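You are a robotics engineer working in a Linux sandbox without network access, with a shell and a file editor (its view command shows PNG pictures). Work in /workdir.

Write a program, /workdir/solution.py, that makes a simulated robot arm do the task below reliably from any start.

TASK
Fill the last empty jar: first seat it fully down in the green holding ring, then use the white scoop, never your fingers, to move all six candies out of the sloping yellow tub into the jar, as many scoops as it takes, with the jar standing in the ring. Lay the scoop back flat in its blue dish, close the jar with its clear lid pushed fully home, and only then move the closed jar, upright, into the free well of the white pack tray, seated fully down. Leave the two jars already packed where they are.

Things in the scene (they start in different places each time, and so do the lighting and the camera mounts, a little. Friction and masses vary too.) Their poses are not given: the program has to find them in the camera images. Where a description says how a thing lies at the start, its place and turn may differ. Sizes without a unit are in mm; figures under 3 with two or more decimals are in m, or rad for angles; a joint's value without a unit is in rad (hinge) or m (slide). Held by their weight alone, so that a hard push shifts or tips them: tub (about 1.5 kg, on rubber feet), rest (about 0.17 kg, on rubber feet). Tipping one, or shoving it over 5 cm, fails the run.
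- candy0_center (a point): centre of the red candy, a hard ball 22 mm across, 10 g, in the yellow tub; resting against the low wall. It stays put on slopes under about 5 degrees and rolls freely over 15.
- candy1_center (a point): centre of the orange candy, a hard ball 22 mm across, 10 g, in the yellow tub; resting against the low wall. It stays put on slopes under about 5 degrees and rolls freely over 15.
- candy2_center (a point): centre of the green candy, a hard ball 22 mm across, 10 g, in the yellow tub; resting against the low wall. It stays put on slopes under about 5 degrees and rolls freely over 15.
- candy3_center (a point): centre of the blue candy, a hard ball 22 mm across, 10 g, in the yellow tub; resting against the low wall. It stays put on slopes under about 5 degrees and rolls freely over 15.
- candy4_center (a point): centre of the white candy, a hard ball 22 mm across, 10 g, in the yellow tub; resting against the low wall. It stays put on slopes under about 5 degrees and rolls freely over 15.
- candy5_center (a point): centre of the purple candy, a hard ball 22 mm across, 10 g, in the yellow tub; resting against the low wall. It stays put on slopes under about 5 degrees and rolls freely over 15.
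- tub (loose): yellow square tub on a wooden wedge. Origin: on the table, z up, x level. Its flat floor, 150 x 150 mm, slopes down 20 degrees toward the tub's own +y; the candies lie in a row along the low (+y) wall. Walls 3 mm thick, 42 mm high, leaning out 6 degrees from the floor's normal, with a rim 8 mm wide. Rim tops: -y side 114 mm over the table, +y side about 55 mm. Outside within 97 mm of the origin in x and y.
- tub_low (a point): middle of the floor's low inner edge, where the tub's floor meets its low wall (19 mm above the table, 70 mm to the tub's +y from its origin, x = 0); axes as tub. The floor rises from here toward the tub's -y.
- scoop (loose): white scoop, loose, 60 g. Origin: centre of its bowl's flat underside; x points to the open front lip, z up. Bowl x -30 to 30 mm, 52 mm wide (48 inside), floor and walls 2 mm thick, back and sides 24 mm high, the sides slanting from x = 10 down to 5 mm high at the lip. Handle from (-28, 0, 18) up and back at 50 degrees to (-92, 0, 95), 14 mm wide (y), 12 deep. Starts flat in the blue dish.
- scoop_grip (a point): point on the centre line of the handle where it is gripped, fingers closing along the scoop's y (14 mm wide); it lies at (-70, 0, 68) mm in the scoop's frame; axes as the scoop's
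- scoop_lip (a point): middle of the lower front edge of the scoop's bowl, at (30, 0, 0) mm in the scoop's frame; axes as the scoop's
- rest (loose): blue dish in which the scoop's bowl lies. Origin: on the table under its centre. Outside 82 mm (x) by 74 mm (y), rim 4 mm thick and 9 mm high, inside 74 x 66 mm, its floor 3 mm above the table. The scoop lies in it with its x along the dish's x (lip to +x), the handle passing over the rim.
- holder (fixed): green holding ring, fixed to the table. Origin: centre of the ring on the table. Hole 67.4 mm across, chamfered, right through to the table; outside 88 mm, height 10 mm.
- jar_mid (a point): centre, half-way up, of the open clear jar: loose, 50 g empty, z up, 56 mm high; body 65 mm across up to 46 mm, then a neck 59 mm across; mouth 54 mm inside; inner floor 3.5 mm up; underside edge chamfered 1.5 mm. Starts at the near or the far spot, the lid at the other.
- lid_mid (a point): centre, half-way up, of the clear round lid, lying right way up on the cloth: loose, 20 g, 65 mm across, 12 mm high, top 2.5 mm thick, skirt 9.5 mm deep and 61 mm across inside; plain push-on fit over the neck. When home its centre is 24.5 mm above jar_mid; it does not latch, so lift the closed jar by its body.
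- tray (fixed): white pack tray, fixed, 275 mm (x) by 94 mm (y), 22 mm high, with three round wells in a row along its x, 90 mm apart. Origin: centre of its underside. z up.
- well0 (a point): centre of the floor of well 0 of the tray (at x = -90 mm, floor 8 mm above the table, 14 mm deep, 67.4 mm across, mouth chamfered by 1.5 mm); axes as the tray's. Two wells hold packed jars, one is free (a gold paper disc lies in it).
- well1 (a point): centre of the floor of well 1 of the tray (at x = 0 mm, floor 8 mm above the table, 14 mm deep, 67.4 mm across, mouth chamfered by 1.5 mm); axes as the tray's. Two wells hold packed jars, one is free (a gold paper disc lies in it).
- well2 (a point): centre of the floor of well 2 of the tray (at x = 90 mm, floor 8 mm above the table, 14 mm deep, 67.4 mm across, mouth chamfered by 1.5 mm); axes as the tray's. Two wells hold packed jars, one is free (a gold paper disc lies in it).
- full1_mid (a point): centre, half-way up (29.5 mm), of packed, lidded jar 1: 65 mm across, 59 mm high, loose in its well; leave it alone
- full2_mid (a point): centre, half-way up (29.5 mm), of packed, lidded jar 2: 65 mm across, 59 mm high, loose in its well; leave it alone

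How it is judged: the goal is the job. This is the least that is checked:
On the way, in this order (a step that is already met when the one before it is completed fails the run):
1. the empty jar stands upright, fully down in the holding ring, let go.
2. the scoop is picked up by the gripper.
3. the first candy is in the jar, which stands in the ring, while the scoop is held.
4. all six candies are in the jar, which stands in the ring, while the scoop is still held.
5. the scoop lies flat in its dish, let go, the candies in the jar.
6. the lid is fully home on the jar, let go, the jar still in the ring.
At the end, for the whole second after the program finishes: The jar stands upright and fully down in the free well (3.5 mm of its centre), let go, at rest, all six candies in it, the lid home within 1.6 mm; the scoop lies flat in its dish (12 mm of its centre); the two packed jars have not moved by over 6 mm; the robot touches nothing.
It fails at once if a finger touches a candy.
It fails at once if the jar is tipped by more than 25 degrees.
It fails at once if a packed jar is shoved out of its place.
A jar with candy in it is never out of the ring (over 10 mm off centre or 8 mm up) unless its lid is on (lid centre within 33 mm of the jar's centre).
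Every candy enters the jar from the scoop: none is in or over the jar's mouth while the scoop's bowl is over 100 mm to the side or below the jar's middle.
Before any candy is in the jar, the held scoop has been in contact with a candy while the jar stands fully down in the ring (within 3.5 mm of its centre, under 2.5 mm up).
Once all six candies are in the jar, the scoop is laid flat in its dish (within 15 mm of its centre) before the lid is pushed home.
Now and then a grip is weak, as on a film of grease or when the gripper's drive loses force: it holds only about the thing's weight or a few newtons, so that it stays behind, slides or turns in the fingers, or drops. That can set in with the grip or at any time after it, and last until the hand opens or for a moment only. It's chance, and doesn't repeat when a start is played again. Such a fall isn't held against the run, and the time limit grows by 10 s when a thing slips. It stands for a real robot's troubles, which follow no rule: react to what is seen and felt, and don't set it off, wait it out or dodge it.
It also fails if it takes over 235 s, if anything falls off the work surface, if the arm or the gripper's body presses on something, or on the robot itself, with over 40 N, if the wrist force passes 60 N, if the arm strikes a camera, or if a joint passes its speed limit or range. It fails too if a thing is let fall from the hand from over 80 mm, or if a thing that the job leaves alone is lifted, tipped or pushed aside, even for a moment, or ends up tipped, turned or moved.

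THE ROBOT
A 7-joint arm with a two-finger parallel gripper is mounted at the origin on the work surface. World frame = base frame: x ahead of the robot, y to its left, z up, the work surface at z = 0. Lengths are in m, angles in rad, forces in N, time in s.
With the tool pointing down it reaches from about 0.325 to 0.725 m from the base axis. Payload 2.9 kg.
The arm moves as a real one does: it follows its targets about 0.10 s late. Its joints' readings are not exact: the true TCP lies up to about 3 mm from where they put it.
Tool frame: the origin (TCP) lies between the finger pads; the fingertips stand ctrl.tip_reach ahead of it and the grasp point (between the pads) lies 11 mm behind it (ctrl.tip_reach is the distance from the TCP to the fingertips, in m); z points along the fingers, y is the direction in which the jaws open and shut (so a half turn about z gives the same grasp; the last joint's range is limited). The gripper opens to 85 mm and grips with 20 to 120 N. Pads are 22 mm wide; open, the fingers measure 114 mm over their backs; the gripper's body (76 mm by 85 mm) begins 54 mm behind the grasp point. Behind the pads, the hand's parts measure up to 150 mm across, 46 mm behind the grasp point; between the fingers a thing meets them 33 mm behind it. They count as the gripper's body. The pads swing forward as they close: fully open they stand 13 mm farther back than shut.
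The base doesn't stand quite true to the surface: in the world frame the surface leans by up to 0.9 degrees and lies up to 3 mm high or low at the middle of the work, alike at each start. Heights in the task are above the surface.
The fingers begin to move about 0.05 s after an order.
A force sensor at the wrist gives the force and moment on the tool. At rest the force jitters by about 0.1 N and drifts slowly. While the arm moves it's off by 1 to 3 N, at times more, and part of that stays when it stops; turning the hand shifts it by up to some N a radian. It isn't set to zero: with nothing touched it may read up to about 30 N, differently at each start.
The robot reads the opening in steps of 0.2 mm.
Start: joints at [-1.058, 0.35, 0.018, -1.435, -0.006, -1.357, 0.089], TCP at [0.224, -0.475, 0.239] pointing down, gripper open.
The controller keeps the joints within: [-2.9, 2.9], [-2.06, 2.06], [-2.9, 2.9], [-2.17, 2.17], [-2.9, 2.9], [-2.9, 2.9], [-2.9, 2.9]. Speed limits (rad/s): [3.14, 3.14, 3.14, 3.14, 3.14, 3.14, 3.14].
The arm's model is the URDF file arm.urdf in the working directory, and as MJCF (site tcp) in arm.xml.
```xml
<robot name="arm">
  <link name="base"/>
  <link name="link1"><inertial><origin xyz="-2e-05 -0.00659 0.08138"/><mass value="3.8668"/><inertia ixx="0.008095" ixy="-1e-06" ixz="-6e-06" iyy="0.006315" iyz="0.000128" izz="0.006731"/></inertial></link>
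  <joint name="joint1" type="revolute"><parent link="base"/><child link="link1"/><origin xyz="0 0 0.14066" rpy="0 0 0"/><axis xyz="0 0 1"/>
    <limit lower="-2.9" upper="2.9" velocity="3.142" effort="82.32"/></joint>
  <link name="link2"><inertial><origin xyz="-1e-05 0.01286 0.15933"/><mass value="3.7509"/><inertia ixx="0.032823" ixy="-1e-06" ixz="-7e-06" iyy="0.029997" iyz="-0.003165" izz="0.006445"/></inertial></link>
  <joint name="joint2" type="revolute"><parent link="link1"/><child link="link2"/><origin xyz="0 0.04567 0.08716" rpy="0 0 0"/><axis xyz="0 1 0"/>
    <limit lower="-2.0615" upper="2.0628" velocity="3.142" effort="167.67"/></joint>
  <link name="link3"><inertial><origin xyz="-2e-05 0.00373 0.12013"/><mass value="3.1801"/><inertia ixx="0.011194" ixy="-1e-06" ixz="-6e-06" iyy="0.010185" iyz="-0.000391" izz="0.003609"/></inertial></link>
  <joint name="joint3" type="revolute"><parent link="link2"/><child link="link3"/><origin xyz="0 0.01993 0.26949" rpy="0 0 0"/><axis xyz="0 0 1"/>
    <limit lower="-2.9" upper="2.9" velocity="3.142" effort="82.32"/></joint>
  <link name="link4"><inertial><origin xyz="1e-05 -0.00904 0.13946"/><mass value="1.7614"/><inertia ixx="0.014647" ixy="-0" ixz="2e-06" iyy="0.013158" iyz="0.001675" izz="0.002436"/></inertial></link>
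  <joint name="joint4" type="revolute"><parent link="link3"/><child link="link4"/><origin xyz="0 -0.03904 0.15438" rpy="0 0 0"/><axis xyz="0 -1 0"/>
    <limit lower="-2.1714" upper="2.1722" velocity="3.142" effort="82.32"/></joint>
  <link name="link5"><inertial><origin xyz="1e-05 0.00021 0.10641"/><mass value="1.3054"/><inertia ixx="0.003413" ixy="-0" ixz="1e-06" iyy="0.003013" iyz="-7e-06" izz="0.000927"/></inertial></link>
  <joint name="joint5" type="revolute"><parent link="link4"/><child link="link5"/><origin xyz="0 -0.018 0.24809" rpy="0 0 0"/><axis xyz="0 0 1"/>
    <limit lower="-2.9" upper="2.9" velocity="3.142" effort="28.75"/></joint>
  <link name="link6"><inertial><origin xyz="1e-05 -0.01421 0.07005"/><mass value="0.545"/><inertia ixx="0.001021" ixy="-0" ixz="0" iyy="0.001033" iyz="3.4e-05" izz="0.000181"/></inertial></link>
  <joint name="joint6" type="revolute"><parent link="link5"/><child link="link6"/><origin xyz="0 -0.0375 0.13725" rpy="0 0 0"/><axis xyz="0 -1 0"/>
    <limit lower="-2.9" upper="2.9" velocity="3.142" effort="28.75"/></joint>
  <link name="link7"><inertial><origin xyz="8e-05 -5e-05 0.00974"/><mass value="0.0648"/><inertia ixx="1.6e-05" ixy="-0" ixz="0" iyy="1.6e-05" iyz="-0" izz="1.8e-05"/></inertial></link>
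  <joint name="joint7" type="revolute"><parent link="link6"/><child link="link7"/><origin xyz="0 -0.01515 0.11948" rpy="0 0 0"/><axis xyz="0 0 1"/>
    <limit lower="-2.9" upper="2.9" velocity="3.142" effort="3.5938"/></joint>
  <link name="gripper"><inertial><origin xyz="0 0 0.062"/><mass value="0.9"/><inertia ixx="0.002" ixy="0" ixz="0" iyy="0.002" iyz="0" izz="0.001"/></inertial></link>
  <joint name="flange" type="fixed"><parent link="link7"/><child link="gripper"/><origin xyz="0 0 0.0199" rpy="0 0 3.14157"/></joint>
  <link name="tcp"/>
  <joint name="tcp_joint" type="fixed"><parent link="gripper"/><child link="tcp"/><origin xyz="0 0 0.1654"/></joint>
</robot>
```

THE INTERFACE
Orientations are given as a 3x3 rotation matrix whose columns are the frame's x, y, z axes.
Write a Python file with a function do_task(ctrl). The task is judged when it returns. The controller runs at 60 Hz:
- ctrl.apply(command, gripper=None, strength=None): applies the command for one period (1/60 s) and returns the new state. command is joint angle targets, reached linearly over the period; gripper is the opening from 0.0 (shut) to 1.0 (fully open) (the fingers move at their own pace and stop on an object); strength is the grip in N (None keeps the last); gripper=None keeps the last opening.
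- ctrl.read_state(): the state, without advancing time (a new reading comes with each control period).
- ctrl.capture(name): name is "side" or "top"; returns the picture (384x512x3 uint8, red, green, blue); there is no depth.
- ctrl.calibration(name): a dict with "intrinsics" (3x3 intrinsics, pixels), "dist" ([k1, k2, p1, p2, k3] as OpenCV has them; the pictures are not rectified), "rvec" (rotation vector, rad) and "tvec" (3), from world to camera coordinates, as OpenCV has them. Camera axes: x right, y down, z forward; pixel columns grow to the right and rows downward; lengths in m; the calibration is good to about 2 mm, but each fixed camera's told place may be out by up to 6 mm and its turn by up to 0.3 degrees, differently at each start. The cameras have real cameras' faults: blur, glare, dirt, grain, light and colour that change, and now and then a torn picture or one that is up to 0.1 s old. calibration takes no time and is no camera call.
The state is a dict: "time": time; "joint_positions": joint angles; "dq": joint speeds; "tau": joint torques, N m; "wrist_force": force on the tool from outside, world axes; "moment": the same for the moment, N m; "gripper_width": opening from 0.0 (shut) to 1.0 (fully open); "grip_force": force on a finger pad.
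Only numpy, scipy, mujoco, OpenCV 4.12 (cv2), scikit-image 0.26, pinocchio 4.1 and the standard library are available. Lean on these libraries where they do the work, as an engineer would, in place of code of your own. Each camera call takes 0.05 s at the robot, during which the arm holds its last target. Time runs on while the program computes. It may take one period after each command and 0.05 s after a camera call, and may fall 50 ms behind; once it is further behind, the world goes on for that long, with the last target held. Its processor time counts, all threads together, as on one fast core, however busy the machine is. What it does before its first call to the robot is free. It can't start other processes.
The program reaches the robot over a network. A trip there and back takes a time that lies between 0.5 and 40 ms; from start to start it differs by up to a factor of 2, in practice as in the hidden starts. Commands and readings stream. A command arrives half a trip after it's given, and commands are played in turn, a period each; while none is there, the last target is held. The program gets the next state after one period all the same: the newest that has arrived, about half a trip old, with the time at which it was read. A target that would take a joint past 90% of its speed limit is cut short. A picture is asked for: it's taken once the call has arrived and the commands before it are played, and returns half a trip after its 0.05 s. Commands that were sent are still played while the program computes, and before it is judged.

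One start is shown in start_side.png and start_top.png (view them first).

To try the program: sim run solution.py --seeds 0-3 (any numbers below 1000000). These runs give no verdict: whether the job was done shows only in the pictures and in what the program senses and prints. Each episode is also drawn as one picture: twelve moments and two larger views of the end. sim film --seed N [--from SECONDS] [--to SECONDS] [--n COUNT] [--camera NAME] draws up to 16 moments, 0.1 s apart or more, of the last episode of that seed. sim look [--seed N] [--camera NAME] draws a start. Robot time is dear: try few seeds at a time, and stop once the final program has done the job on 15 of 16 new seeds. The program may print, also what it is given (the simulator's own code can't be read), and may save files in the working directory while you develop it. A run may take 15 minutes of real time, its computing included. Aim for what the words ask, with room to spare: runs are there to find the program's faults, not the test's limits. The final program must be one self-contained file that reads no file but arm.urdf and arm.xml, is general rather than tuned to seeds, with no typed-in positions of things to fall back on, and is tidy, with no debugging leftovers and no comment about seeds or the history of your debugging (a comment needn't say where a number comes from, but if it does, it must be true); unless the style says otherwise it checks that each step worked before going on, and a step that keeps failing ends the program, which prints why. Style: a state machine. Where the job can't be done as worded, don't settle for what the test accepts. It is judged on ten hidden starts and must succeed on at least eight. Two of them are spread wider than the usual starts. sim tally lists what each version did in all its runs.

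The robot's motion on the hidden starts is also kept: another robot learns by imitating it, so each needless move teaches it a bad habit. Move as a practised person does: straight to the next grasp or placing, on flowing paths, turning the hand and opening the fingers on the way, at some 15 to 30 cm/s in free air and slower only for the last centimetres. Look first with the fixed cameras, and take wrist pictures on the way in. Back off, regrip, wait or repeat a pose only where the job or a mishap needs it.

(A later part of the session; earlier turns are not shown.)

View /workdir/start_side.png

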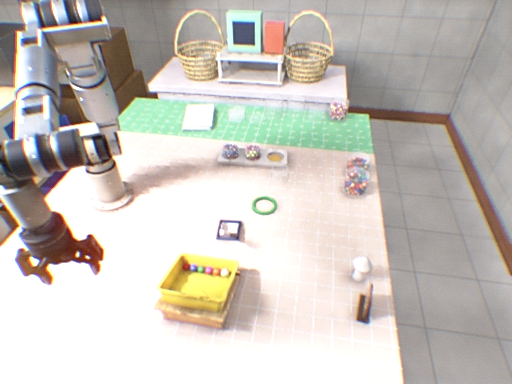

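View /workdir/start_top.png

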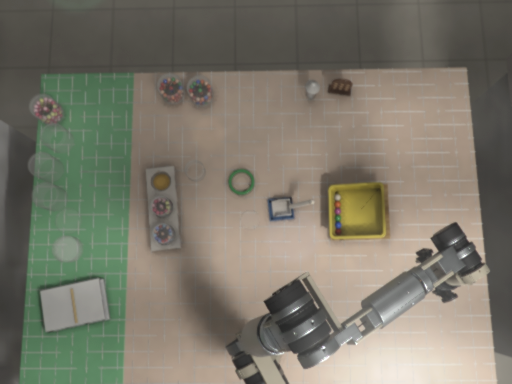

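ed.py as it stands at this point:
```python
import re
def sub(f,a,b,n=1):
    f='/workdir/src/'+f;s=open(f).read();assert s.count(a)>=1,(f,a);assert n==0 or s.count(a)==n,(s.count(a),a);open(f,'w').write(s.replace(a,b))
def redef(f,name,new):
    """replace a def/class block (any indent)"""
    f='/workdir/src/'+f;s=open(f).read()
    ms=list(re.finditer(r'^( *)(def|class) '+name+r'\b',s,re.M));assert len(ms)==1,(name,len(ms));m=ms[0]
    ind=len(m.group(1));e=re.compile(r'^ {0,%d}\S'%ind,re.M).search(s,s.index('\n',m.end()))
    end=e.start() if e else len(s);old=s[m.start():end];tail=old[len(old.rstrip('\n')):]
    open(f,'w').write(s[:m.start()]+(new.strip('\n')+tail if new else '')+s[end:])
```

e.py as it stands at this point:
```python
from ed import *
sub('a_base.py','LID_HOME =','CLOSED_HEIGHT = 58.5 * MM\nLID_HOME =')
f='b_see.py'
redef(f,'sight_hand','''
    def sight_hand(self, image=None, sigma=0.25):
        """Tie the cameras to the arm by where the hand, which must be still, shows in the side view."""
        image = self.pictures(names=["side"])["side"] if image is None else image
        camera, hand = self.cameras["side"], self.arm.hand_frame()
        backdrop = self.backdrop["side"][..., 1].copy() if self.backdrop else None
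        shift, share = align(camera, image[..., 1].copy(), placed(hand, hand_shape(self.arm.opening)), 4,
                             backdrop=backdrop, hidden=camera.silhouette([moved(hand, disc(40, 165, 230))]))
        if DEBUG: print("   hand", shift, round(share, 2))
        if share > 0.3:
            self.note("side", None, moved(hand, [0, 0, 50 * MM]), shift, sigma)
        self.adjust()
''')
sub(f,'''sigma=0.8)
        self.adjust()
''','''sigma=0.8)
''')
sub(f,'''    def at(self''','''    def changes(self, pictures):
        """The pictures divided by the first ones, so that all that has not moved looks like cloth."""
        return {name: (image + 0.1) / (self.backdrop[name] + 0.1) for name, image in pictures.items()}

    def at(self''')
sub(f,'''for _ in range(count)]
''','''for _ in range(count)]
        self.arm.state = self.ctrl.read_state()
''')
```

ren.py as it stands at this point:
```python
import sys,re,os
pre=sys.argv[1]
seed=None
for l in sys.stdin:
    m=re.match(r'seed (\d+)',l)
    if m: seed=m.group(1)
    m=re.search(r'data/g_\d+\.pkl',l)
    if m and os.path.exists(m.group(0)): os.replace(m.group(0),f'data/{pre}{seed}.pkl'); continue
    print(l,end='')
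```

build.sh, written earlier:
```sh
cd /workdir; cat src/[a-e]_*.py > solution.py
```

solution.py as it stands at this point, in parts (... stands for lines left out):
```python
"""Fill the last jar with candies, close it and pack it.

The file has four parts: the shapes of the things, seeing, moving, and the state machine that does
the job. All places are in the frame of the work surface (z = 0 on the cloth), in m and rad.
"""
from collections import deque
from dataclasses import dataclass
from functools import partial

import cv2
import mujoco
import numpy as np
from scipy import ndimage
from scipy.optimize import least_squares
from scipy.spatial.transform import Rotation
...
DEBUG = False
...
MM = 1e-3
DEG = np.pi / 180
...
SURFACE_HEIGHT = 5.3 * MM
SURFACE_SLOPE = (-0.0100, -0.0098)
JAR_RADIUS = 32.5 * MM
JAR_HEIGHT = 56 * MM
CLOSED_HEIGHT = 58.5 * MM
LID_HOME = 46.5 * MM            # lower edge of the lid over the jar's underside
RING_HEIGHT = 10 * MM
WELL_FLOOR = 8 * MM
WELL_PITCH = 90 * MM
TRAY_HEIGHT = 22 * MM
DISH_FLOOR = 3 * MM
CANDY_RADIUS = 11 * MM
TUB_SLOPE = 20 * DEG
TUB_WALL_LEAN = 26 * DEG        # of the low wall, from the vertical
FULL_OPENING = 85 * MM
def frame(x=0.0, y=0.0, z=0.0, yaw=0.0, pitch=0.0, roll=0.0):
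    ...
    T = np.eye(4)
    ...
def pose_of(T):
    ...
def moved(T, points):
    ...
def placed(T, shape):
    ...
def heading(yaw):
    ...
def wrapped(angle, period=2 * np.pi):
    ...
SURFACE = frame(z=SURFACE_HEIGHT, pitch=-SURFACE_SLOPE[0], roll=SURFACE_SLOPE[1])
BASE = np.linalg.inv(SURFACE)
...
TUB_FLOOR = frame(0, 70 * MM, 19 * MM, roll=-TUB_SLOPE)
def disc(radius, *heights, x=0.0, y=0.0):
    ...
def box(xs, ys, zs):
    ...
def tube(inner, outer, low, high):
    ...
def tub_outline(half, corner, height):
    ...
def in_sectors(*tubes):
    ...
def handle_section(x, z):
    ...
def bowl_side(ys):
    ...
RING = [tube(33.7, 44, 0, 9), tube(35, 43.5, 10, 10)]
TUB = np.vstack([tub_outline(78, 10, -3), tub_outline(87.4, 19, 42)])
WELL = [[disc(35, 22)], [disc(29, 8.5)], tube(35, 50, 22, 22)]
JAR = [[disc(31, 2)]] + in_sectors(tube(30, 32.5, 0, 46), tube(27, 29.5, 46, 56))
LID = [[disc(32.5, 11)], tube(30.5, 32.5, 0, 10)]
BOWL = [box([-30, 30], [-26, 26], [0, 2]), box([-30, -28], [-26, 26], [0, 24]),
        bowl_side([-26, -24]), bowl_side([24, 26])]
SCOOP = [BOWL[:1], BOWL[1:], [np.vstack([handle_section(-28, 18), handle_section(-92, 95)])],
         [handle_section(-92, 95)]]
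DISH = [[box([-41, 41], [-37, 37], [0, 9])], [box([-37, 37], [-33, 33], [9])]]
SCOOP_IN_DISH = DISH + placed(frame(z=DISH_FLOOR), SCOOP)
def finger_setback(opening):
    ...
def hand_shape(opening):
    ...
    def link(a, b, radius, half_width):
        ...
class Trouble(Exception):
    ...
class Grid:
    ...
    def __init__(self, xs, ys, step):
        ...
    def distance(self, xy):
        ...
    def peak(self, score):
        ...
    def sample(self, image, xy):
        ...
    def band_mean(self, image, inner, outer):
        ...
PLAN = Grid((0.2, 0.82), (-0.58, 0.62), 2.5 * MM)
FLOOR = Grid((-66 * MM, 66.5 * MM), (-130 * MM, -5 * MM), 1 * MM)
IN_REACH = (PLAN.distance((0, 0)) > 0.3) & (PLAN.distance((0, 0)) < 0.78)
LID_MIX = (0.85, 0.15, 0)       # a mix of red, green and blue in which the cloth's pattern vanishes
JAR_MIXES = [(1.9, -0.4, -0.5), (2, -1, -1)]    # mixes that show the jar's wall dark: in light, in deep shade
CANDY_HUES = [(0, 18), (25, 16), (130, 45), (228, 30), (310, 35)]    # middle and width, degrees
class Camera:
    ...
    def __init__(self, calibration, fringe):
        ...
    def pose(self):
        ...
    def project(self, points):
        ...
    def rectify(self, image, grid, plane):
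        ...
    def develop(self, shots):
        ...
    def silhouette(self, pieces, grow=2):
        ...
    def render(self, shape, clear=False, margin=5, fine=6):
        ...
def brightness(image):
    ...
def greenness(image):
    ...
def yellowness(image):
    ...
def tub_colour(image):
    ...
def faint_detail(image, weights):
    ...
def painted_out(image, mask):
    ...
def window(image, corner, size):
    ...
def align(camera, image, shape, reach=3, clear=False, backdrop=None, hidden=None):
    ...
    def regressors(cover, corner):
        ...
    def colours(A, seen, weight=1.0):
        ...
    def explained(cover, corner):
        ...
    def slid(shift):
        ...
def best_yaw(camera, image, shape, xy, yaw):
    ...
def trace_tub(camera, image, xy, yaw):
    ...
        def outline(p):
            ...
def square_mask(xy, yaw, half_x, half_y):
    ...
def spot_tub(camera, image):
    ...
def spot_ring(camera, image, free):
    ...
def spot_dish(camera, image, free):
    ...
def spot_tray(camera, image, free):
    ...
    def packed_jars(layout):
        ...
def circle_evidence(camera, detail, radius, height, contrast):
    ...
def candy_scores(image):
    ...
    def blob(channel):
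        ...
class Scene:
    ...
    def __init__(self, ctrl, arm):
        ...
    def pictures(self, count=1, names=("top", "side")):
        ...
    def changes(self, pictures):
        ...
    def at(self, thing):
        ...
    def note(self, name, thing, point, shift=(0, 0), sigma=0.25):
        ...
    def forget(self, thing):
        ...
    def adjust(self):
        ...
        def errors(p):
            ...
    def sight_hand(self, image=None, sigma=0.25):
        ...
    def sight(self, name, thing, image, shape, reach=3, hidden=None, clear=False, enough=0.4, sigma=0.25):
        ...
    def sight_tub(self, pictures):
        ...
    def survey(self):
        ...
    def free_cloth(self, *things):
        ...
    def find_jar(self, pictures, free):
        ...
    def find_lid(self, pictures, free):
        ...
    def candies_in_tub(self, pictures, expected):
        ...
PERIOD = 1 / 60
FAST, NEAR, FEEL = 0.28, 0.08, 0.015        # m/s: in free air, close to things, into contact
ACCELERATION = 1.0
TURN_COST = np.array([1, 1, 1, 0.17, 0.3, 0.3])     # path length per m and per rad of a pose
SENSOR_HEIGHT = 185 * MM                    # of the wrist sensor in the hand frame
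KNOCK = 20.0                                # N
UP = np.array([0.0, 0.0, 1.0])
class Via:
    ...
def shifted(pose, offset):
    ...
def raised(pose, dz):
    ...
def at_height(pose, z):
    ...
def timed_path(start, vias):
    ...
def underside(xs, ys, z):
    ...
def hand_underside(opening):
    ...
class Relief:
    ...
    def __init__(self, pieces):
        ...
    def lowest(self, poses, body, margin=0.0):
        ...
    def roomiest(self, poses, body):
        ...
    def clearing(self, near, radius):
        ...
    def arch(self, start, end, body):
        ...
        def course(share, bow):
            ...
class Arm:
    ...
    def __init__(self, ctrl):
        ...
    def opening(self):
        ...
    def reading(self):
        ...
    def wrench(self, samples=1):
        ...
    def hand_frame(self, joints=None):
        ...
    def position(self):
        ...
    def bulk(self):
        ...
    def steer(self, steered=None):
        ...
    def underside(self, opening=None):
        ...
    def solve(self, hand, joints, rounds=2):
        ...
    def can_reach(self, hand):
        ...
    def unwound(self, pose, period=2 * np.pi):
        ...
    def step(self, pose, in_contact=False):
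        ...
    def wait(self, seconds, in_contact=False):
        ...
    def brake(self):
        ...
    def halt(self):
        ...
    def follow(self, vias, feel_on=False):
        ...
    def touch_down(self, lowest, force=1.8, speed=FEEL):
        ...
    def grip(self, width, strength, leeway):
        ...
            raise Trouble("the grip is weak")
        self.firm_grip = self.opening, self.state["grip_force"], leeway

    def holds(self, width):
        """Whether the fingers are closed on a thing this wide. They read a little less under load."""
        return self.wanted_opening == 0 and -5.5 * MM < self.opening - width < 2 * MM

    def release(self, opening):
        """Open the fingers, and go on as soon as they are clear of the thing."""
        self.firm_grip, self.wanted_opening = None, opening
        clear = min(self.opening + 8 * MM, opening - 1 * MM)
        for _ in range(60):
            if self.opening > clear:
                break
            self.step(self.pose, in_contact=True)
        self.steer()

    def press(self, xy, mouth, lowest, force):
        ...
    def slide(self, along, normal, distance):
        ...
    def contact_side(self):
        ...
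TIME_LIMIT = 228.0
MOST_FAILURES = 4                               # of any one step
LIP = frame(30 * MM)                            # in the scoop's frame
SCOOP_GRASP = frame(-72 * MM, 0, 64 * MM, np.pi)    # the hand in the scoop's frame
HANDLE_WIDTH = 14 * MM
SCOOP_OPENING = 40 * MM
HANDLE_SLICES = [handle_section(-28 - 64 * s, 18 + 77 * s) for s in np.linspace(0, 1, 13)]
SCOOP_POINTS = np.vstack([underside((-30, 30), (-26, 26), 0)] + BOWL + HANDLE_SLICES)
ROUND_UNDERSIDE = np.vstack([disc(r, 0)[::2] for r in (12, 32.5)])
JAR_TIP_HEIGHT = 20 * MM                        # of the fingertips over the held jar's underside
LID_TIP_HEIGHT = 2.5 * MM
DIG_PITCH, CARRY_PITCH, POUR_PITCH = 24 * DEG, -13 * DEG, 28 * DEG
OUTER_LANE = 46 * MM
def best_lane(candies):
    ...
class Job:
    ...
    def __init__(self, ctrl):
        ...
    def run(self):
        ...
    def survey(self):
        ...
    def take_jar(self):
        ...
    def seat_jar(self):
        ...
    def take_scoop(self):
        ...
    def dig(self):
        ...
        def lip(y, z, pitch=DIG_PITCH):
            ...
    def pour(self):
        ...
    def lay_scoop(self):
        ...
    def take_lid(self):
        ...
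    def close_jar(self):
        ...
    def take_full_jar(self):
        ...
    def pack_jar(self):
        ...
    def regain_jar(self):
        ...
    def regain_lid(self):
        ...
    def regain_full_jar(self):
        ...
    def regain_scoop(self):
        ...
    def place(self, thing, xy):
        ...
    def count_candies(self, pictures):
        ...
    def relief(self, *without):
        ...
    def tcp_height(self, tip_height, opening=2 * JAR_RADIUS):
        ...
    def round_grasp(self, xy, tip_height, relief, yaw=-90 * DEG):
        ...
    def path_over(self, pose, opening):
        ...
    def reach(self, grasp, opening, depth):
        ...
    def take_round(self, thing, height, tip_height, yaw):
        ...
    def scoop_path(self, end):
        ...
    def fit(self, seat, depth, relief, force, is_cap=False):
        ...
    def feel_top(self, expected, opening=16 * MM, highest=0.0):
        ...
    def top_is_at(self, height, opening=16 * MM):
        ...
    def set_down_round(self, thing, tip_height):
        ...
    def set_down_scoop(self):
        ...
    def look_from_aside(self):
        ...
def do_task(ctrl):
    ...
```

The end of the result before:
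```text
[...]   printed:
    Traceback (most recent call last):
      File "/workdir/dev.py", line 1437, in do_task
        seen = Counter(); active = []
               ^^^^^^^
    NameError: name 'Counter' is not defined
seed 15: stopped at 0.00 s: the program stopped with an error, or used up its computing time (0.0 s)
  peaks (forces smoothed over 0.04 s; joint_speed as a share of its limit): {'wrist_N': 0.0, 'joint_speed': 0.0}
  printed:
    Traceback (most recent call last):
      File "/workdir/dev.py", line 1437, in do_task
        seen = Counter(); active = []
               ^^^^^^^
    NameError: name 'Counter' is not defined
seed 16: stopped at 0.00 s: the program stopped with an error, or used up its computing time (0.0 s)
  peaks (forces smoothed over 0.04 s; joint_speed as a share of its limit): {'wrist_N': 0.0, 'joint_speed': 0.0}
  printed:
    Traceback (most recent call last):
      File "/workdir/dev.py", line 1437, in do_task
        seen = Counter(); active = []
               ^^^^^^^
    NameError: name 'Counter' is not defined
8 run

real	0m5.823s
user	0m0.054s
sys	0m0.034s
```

```bash
cd /workdir; cat > e.py <<'E'
from ed import *
sub('a_base.py','from collections import deque','from collections import Counter, deque')
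sub('a_base.py','from functools import partial\n','')
sub('c_move.py','    def release(','''    def set_opening(self, opening):
        self.wanted_opening = opening
        for _ in range(60):
            if abs(self.opening - opening) < 2 * MM:
                break
            self.step(self.pose)

    def release(''')
E
python3 e.py; cat > lint.py <<'E'
import ast,builtins,re,solution as s
src=open('solution.py').read();T=ast.parse(src)
import symtable
def walk(t):
    for y in t.get_symbols():
        if y.is_global() and y.is_referenced() and not hasattr(s,y.get_name()) and not hasattr(builtins,y.get_name()): print('undefined',y.get_name(),t.get_name())
        if t.get_type()=='function' and y.is_local() and not y.is_referenced() and not y.is_parameter() and y.get_name()!='_' and not any(y.get_name() in c.get_identifiers() for c in t.get_children()): print('unused local',y.get_name(),t.get_name())
    for c in t.get_children(): walk(c)
walk(symtable.symtable(src,'s','exec'))
defs={n.name for n in ast.walk(T) if isinstance(n,ast.FunctionDef)}|{n.attr for n in ast.walk(T) if isinstance(n,ast.Attribute) and isinstance(n.ctx,ast.Store)}
for a in set(re.findall(r'(?=\b(?:self|arm|scene|camera|relief|PLAN)\.(\w+))',src))-defs-{'xml'}: print('no attr',a)
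for d in defs|{n for n in vars(s) if not n.startswith('_')}:
    if len(re.findall(r'\b'+d+r'\b',src))<2 and d!='do_task': print('unused',d)
E
echo 'python3 lint.py' >> build.sh; sh build.sh;  time sim run dev.py --seeds 9-16 | python3 ren.py r | grep -v '^      \(jar\|lid\) \|drawn\|printed'
```

```text
undefined s top
undefined r top
unused local a disc
unused local i in_sectors
unused local u develop
unused local v develop
unused local seen explained
unused local middle packed_jars
unused local total circle_evidence
unused local hue candy_scores
unused local vivid candy_scores
unused local ball bulk
unused local axes bulk
unused local before pour
unused local pictures regain_scoop
unused local near regain_scoop
no attr find_full_jar
unused TUB_WALL_LEAN
seed 9: ran (16.75 s, 0.8 s of it while the program computed)
  peaks (forces smoothed over 0.04 s; joint_speed as a share of its limit): {'wrist_N': 7.66, 'joint_speed': 0.54}
      0.0 s  survey
       hand [ 0.26 -0.94] 0.84
    [0.52 0.56 0.57 0.54 0.41 0.51]
      0.5 s  take_jar
       gripped 62.8 45.4 [-0.1  -0.24  4.62 -0.02 -0.01  0.  ]
       hand [-1.03 -0.68] 0.95
       offset [ 3.23 -2.11] yaw -90
      5.3 s  seat_jar
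       left 0.77 xy [0.24 0.37] side [25.14 -5.16] [-1.36  0.76  7.6   0.1   0.09  0.  ]
      8.4 s  take_scoop
       gripped 12.2 97.5 [-0.38 -0.23  2.53  0.11 -0.05  0.01]
       hand [-0.23 -0.3 ] 0.88
     11.2 s  dig
       INJECT 12.0
       slip 12.0833 (0.012185655737704918, 97.54935969453072, 0.0015) 0.013609953161592504 25.37282645702362
             the grip is slipping
     12.2 s  regain_scoop
    Done: the jar is filled, closed and packed.
seed 10: ran (22.06 s, 1.23 s of it while the program computed)
  peaks (forces smoothed over 0.04 s; joint_speed as a share of its limit): {'wrist_N': 8.94, 'joint_speed': 0.31}
      0.0 s  survey
       hand [ 1.66 -3.08] 0.81
    [0.55 0.57 0.34 0.29 0.33 0.58]
      0.6 s  take_jar
       gripped 62.7 46.7 [ 0.61 -0.21  7.32 -0.05  0.05  0.  ]
       hand [-0.77 -1.19] 0.88
       offset [ 2.48 -2.94] yaw -90
      5.2 s  seat_jar
       left 8.16 xy [-0.29  0.01] side [-3.69 24.46] [-0.81  0.41  7.37  0.24  0.19  0.01]
       left -4.31 xy [-0.43 -1.31] side [23.7  3.9] [ 0.31 -0.24  2.98 -0.05 -0.13 -0.01]
       top -0.13543269091210314
     13.2 s  take_scoop
       gripped 11.7 97.8 [-0.36 -0.08  4.38  0.12 -0.03  0.02]
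       hand [ 0.26 -0.32] 0.83
     15.6 s  dig
       INJECT 16.91
       slip 16.9917 (0.011710889929742388, 97.75146453534035, 0.0015) 0.01329344262295082 35.76227009296417
             the grip is slipping
     17.1 s  regain_scoop
    Done: the jar is filled, closed and packed.
seed 11: ran (59.78 s, 0.99 s of it while the program computed)
  peaks (forces smoothed over 0.04 s; joint_speed as a share of its limit): {'wrist_N': 19.4, 'joint_speed': 0.2}
      0.0 s  survey
       hand [-0.64 -0.77] 0.84
    [0.5  0.55 0.45 0.54 0.18 0.57]
      0.6 s  take_jar
       gripped 62.8 46.1 [ 0.91 -0.53  6.89 -0.01  0.02 -0.  ]
       hand [-0.45 -0.81] 0.84
       offset [ 1.04 -1.09] yaw 48
      5.7 s  seat_jar
       left 10.11 xy [-0.34 -0.36] side [ 22.21 -24.26] [-1.61  0.29  9.66 -0.18  0.12 -0.03]
       left 7.86 xy [-1.04  1.5 ] side [ 26.32 -16.8 ] [-2.5   1.09 14.09 -0.02  0.14 -0.01]
       left 8.11 xy [0.16 2.11] side [26.4  -8.84] [-3.82  0.82 16.37  0.02  0.34 -0.01]
       left 8.02 xy [0.21 2.34] side [26.83 -8.8 ] [-4.32  0.73 17.64 -0.01  0.4  -0.  ]
       left 8.15 xy [0.35 2.54] side [ 25.69 -10.19] [-4.23  1.   16.56  0.03  0.44 -0.01]
       left 7.98 xy [-0.05  3.05] side [25.77 -2.71] [-2.58 -0.   14.83 -0.04  0.14 -0.  ]
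       left 8.16 xy [0.49 2.99] side [27.46 -4.26] [-6.31  0.42 16.76  0.01  0.84 -0.01]
             it does not go down into its seat
     16.4 s  regain_jar
     19.6 s  take_jar
       gripped 62.8 46.2 [ 0.46  0.36 10.51  0.26  0.11 -0.03]
       hand [-0.07 -0.17] 0.85
       offset [-1.07 -0.25] yaw 36
     20.1 s  seat_jar
       left 10.24 xy [-0.58 -1.29] side [ 19.02 -21.46] [-1.98 -0.37 11.69 -0.34  0.2  -0.06]
       left 8.08 xy [-1.36  0.51] side [ 21.06 -20.07] [-2.05  1.26 16.16 -0.08  0.09 -0.02]
       left 8.09 xy [-0.61  1.49] side [ 21.62 -11.61] [-4.51  1.32 16.88  0.07  0.57 -0.01]
       left 7.85 xy [-0.72  2.3 ] side [25.78 -6.65] [-3.81  0.56 17.27 -0.01  0.34 -0.  ]
       left 7.96 xy [-0.41  2.6 ] side [27.38 -8.99] [-4.2   0.87 17.03  0.02  0.41 -0.  ]
       left 7.82 xy [-0.79  3.09] side [30.59 -7.71] [-2.64  0.38 14.72 -0.04  0.09  0.  ]
       left 8.0 xy [-0.28  3.16] side [26.98 -6.41] [-6.42  1.87 15.84  0.28  0.9   0.05]
             it does not go down into its seat
     30.3 s  regain_jar
     33.5 s  take_jar
       gripped 62.8 46.2 [ 0.54  0.48 11.05  0.25  0.11 -0.01]
       hand [ 0.05 -0.04] 0.85
       offset [-1.02 -0.1 ] yaw 36
     34.0 s  seat_jar
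       left 10.22 xy [-0.48 -0.78] side [ 21.68 -22.14] [-2.03 -0.11 11.68 -0.29  0.18 -0.03]
       left 8.05 xy [-1.3   0.81] side [ 19.96 -23.32] [-2.15  1.43 16.63 -0.11  0.12 -0.02]
       left 8.08 xy [-0.28  1.74] side [ 25.37 -14.22] [-4.87  1.58 17.6   0.07  0.56 -0.01]
       left 7.89 xy [-0.27  2.31] side [27.23 -8.57] [-4.15  1.2  17.82  0.08  0.37 -0.01]
       left 8.01 xy [-0.12  2.69] side [27.31 -7.16] [-4.53  0.89 16.88  0.05  0.48 -0.01]
       left 7.86 xy [-0.57  2.95] side [26.42 -3.99] [-2.16 -0.   14.75 -0.07  0.05 -0.  ]
       left 7.98 xy [-0.    3.07] side [28.78 -6.79] [-6.18  0.9  17.82  0.05  0.77 -0.01]
             it does not go down into its seat
     44.2 s  regain_jar
     47.3 s  take_jar
       gripped 62.8 46.2 [ 0.49  0.41 10.84  0.24  0.11 -0.  ]
       hand [ 0.02 -0.02] 0.87
       offset [-0.98 -0.11] yaw 36
     47.9 s  seat_jar
       left 10.22 xy [-0.49 -1.04] side [ 15.82 -23.67] [-2.04 -0.09 12.48 -0.32  0.23 -0.05]
       left 8.07 xy [-0.95  0.88] side [ 19.99 -21.39] [-2.29  1.38 17.53 -0.1   0.13 -0.03]
       left 8.09 xy [-0.04  1.9 ] side [ 23.91 -14.58] [-4.84  1.59 17.4   0.06  0.59 -0.01]
       left 7.91 xy [0.02 2.6 ] side [ 25.64 -11.59] [-4.23  1.35 17.76  0.06  0.41 -0.01]
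       left 8.02 xy [0.21 3.19] side [27.34 -8.45] [-5.59  0.94 17.24  0.04  0.69 -0.01]
       left 7.84 xy [-0.15  3.61] side [29.54 -5.12] [-3.2   0.18 15.22 -0.05  0.21 -0.  ]
       left 7.98 xy [0.16 3.72] side [29.1  -7.33] [-5.2   1.75 16.01  0.23  0.61  0.02]
    Stopped: seat_jar keeps failing: it does not go down into its seat.
seed 12: ran (21.62 s, 0.53 s of it while the program computed)
  peaks (forces smoothed over 0.04 s; joint_speed as a share of its limit): {'wrist_N': 10.4, 'joint_speed': 0.38}
      0.0 s  survey
       hand [-0.41 -1.63] 0.82
    [0.47 0.56 0.53 0.54 0.48 0.61]
      0.5 s  take_jar
       gripped 62.7 48.1 [-0.49 -0.39  2.86 -0.    0.02 -0.  ]
       hand [-0.81 -0.46] 0.93
       offset [ 2.79 -1.7 ] yaw -90
      5.2 s  seat_jar
       left 0.62 xy [ 0.51 -0.36] side [18.98 -5.74] [-1.81  1.07 10.22  0.14  0.18  0.  ]
      9.2 s  take_scoop
       gripped 12.2 97.6 [-0.73 -0.04  3.93  0.05 -0.06 -0.  ]
       hand [-0.15 -0.32] 0.75
     11.5 s  dig
       lane 46 stop -1.5 floor -0.5 [-0.18 -1.79  1.69 -0.47  0.    0.04]
     15.8 s  pour
       INJECT 16.61
       slip 16.675 (0.012185655737704918, 97.6277691219002, 0.0015) 0.012818676814988291 64.90719808803988
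             the grip is slipping
     16.8 s  regain_scoop
    Done: the jar is filled, closed and packed.
seed 13: ran (21.89 s, 0.68 s of it while the program computed)
  peaks (forces smoothed over 0.04 s; joint_speed as a share of its limit): {'wrist_N': 10.61, 'joint_speed': 0.35}
      0.0 s  survey
       hand [-1.25 -1.39] 0.8
    [0.44 0.53 0.36 0.49 0.47 0.5 ]
      0.5 s  take_jar
       gripped 62.7 47.5 [ 0.25 -0.16  3.79 -0.01 -0.11  0.01]
       hand [-0.18 -0.29] 0.95
       offset [ 0.7  -0.87] yaw -90
      4.8 s  seat_jar
       left 0.63 xy [-0.12  1.32] side [10.41  1.64] [-1.86  0.14 10.43  0.04  0.28 -0.02]
      7.8 s  take_scoop
       gripped 12.3 97.4 [-0.16 -0.29  1.74  0.    0.03  0.01]
       hand [-0.03 -0.25] 0.9
     10.4 s  dig
       lane 43 stop 1.3 floor 0.5 [-0.62 -1.68  1.39 -0.46  0.2  -0.03]
     14.8 s  pour
       INJECT 16.98
       slip 17.0667 (0.012343911007025761, 97.39376664161682, 0.0015) 0.013768208430913349 18.604647517204285
             the grip is slipping
     17.2 s  regain_scoop
    Done: the jar is filled, closed and packed.
seed 14: ran (57.08 s, 0.76 s of it while the program computed)
  peaks (forces smoothed over 0.04 s; joint_speed as a share of its limit): {'wrist_N': 14.93, 'joint_speed': 0.26}
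      0.0 s  survey
       hand [-0.35  1.86] 0.81
    [0.49 0.59 0.55 0.54 0.45 0.59]
      0.6 s  take_jar
       gripped 62.7 47.3 [ 0.08 -0.45  2.58 -0.01  0.01  0.  ]
       hand [-1.01 -0.97] 0.93
       offset [ 3.28 -3.4 ] yaw -90
      5.4 s  seat_jar
       slip 5.4417 (0.06266908665105386, 47.34964181196119, 0.00055) 0.0631438524590164 18.626203763778904
             the grip is slipping
      5.6 s  regain_jar
      6.2 s  take_jar
       gripped 62.7 47.3 [ 0.69  0.35  2.03 -0.    0.02  0.  ]
       hand [-0.12 -0.19] 0.93
       offset [-0.39 -0.24] yaw -90
      6.8 s  seat_jar
       left 8.35 xy [0.27 1.04] side [  8.15 -35.73] [-2.3   0.78  8.12 -0.13  0.41 -0.07]
       left 8.35 xy [0.22 1.05] side [ 11.07 -30.3 ] [-0.1   0.31  7.6  -0.17 -0.06  0.  ]
       left 8.34 xy [0.22 1.06] side [ 12.5  -29.98] [-0.19  0.28  7.71 -0.18 -0.06  0.  ]
       left 8.32 xy [0.22 1.06] side [ 12.09 -29.05] [-0.23  0.28  7.91 -0.18 -0.05 -0.  ]
       left 8.33 xy [0.23 1.07] side [ 12.18 -29.42] [-0.26  0.28  7.91 -0.18 -0.04 -0.  ]
       left 8.33 xy [0.22 1.08] side [ 12.12 -29.5 ] [-0.24  0.28  7.87 -0.18 -0.05  0.  ]
       left 8.33 xy [0.23 1.06] side [ 11.88 -29.06] [-0.25  0.28  7.88 -0.18 -0.04 -0.  ]
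             it does not go down into its seat
     12.3 s  regain_jar
     15.5 s  take_jar
       gripped 62.7 48.0 [-0.55  0.36  3.42  0.02  0.01  0.  ]
       hand [-0.02  0.02] 0.92
       offset [ 0.01 -0.31] yaw -90
     16.1 s  seat_jar
       left 9.97 xy [-0.08 -2.11] side [ -2.74 -29.23] [-0.77 -1.08  7.24 -0.44  0.18 -0.04]
       left 9.99 xy [-0.12 -2.15] side [ -3.33 -22.44] [ 0.02 -1.1   5.55 -0.36  0.01 -0.02]
       left 9.99 xy [-0.14 -2.15] side [ -0.06 -25.44] [-0.06 -0.96  5.38 -0.34  0.01 -0.02]
       left 9.99 xy [-0.14 -2.15] side [  1.39 -23.46] [-0.13 -0.95  5.23 -0.32  0.02 -0.02]
       left 9.98 xy [-0.14 -2.14] side [ -1.62 -26.28] [-0.05 -0.81  5.12 -0.31  0.02 -0.01]
       left 9.99 xy [-0.13 -2.14] side [  1.66 -24.8 ] [-0.14 -0.8   4.96 -0.29  0.02 -0.01]
       left 9.99 xy [-0.13 -2.15] side [ -4.51 -20.7 ] [-0.01 -0.84  4.84 -0.28  0.02 -0.02]
             it does not go down into its seat
     41.2 s  regain_jar
     44.4 s  take_jar
       gripped 62.7 47.7 [-0.31  0.42  3.35  0.03  0.02 -0.  ]
       hand [-0.02  0.02] 0.92
       offset [ 0.06 -0.19] yaw -90
     45.0 s  seat_jar
       left 9.91 xy [ 0.1  -0.97] side [  5.56 -34.22] [-0.96 -0.57  7.35 -0.37  0.16 -0.03]
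       left 7.99 xy [2.53 2.01] side [ 23.08 -21.39] [-2.4   0.94 11.69 -0.06  0.21 -0.  ]
       left 8.13 xy [3.21 3.14] side [ 26.18 -11.89] [-2.65  0.91 11.29  0.05  0.24 -0.01]
       left 8.16 xy [3.53 4.05] side [26.14 -6.21] [-1.66  0.83  9.41  0.11  0.09  0.01]
       left 8.13 xy [3.52 4.48] side [26.42 -0.62] [-4.56  0.75 13.14  0.15  0.59  0.01]
       left 8.16 xy [3.13 4.97] side [28.62  2.2 ] [-1.61  0.66  8.49  0.15  0.08  0.02]
       left 8.09 xy [3.45 4.93] side [23.51  3.78] [-4.79  0.27 13.15  0.1   0.67  0.01]
    Stopped: seat_jar keeps failing: it does not go down into its seat.
seed 15: ran (19.12 s, 1.06 s of it while the program computed)
  peaks (forces smoothed over 0.04 s; joint_speed as a share of its limit): {'wrist_N': 9.72, 'joint_speed': 0.47}
      0.0 s  survey
       hand [ 1.05 -0.92] 0.71
    [0.38 0.58 0.47 0.55 0.45 0.58]
      0.5 s  take_jar
       gripped 63.0 45.8 [0.45 0.17 8.72 0.04 0.07 0.  ]
       hand [-0.84 -0.39] 0.75
       offset [ 1.96 -1.03] yaw -90
      5.3 s  seat_jar
       slip 5.3667 (0.06298559718969554, 45.83783992566168, 0.00055) 0.0631438524590164 18.40462668245891
             the grip is slipping
      5.5 s  regain_jar
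      6.0 s  take_jar
       gripped 62.7 47.9 [-0.39 -0.13  6.29 -0.02 -0.04 -0.  ]
       hand [-0.12  0.02] 0.75
       offset [ 0.32 -0.1 ] yaw -90
      6.6 s  seat_jar
       left -0.06 xy [-0.17  0.1 ] side [17.8  -7.88] [-0.74  0.85  8.24  0.11  0.01 -0.  ]
     10.5 s  take_scoop
       gripped 0.0 0.0 [ 0.05  0.01  0.4   0.   -0.    0.  ]
             the fingers closed to 0 mm, not 14 mm
     14.5 s  regain_scoop
    Done: the jar is filled, closed and packed.
seed 16: ran (17.37 s, 1.07 s of it while the program computed)
  peaks (forces smoothed over 0.04 s; joint_speed as a share of its limit): {'wrist_N': 8.74, 'joint_speed': 0.27}
      0.0 s  survey
       hand [-0.12  2.27] 0.8
    [0.48 0.56 0.48 0.54 0.43 0.58]
      0.5 s  take_jar
       gripped 63.0 44.9 [ 0.1   0.25  5.74  0.04  0.04 -0.01]
       hand [-0.19  0.19] 0.88
       offset [0.2  1.14] yaw -90
      5.4 s  seat_jar
       left 0.73 xy [-0.24 -0.01] side [20.33 -9.35] [-1.04  1.1   8.61  0.16  0.04 -0.  ]
      8.6 s  take_scoop
       gripped 12.3 98.4 [-0.04  0.24  3.32  0.18  0.06  0.  ]
       hand [-0.25 -0.2 ] 0.72
     11.3 s  dig
       INJECT 12.43
       slip 12.5167 (0.012343911007025761, 98.43366622924805, 0.0015) 0.013768208430913349 16.6658878326416
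             the grip is slipping
     12.7 s  regain_scoop
    Done: the jar is filled, closed and packed.
8 run

real	3m21.651s
user	0m0.064s
sys	0m0.016s
```

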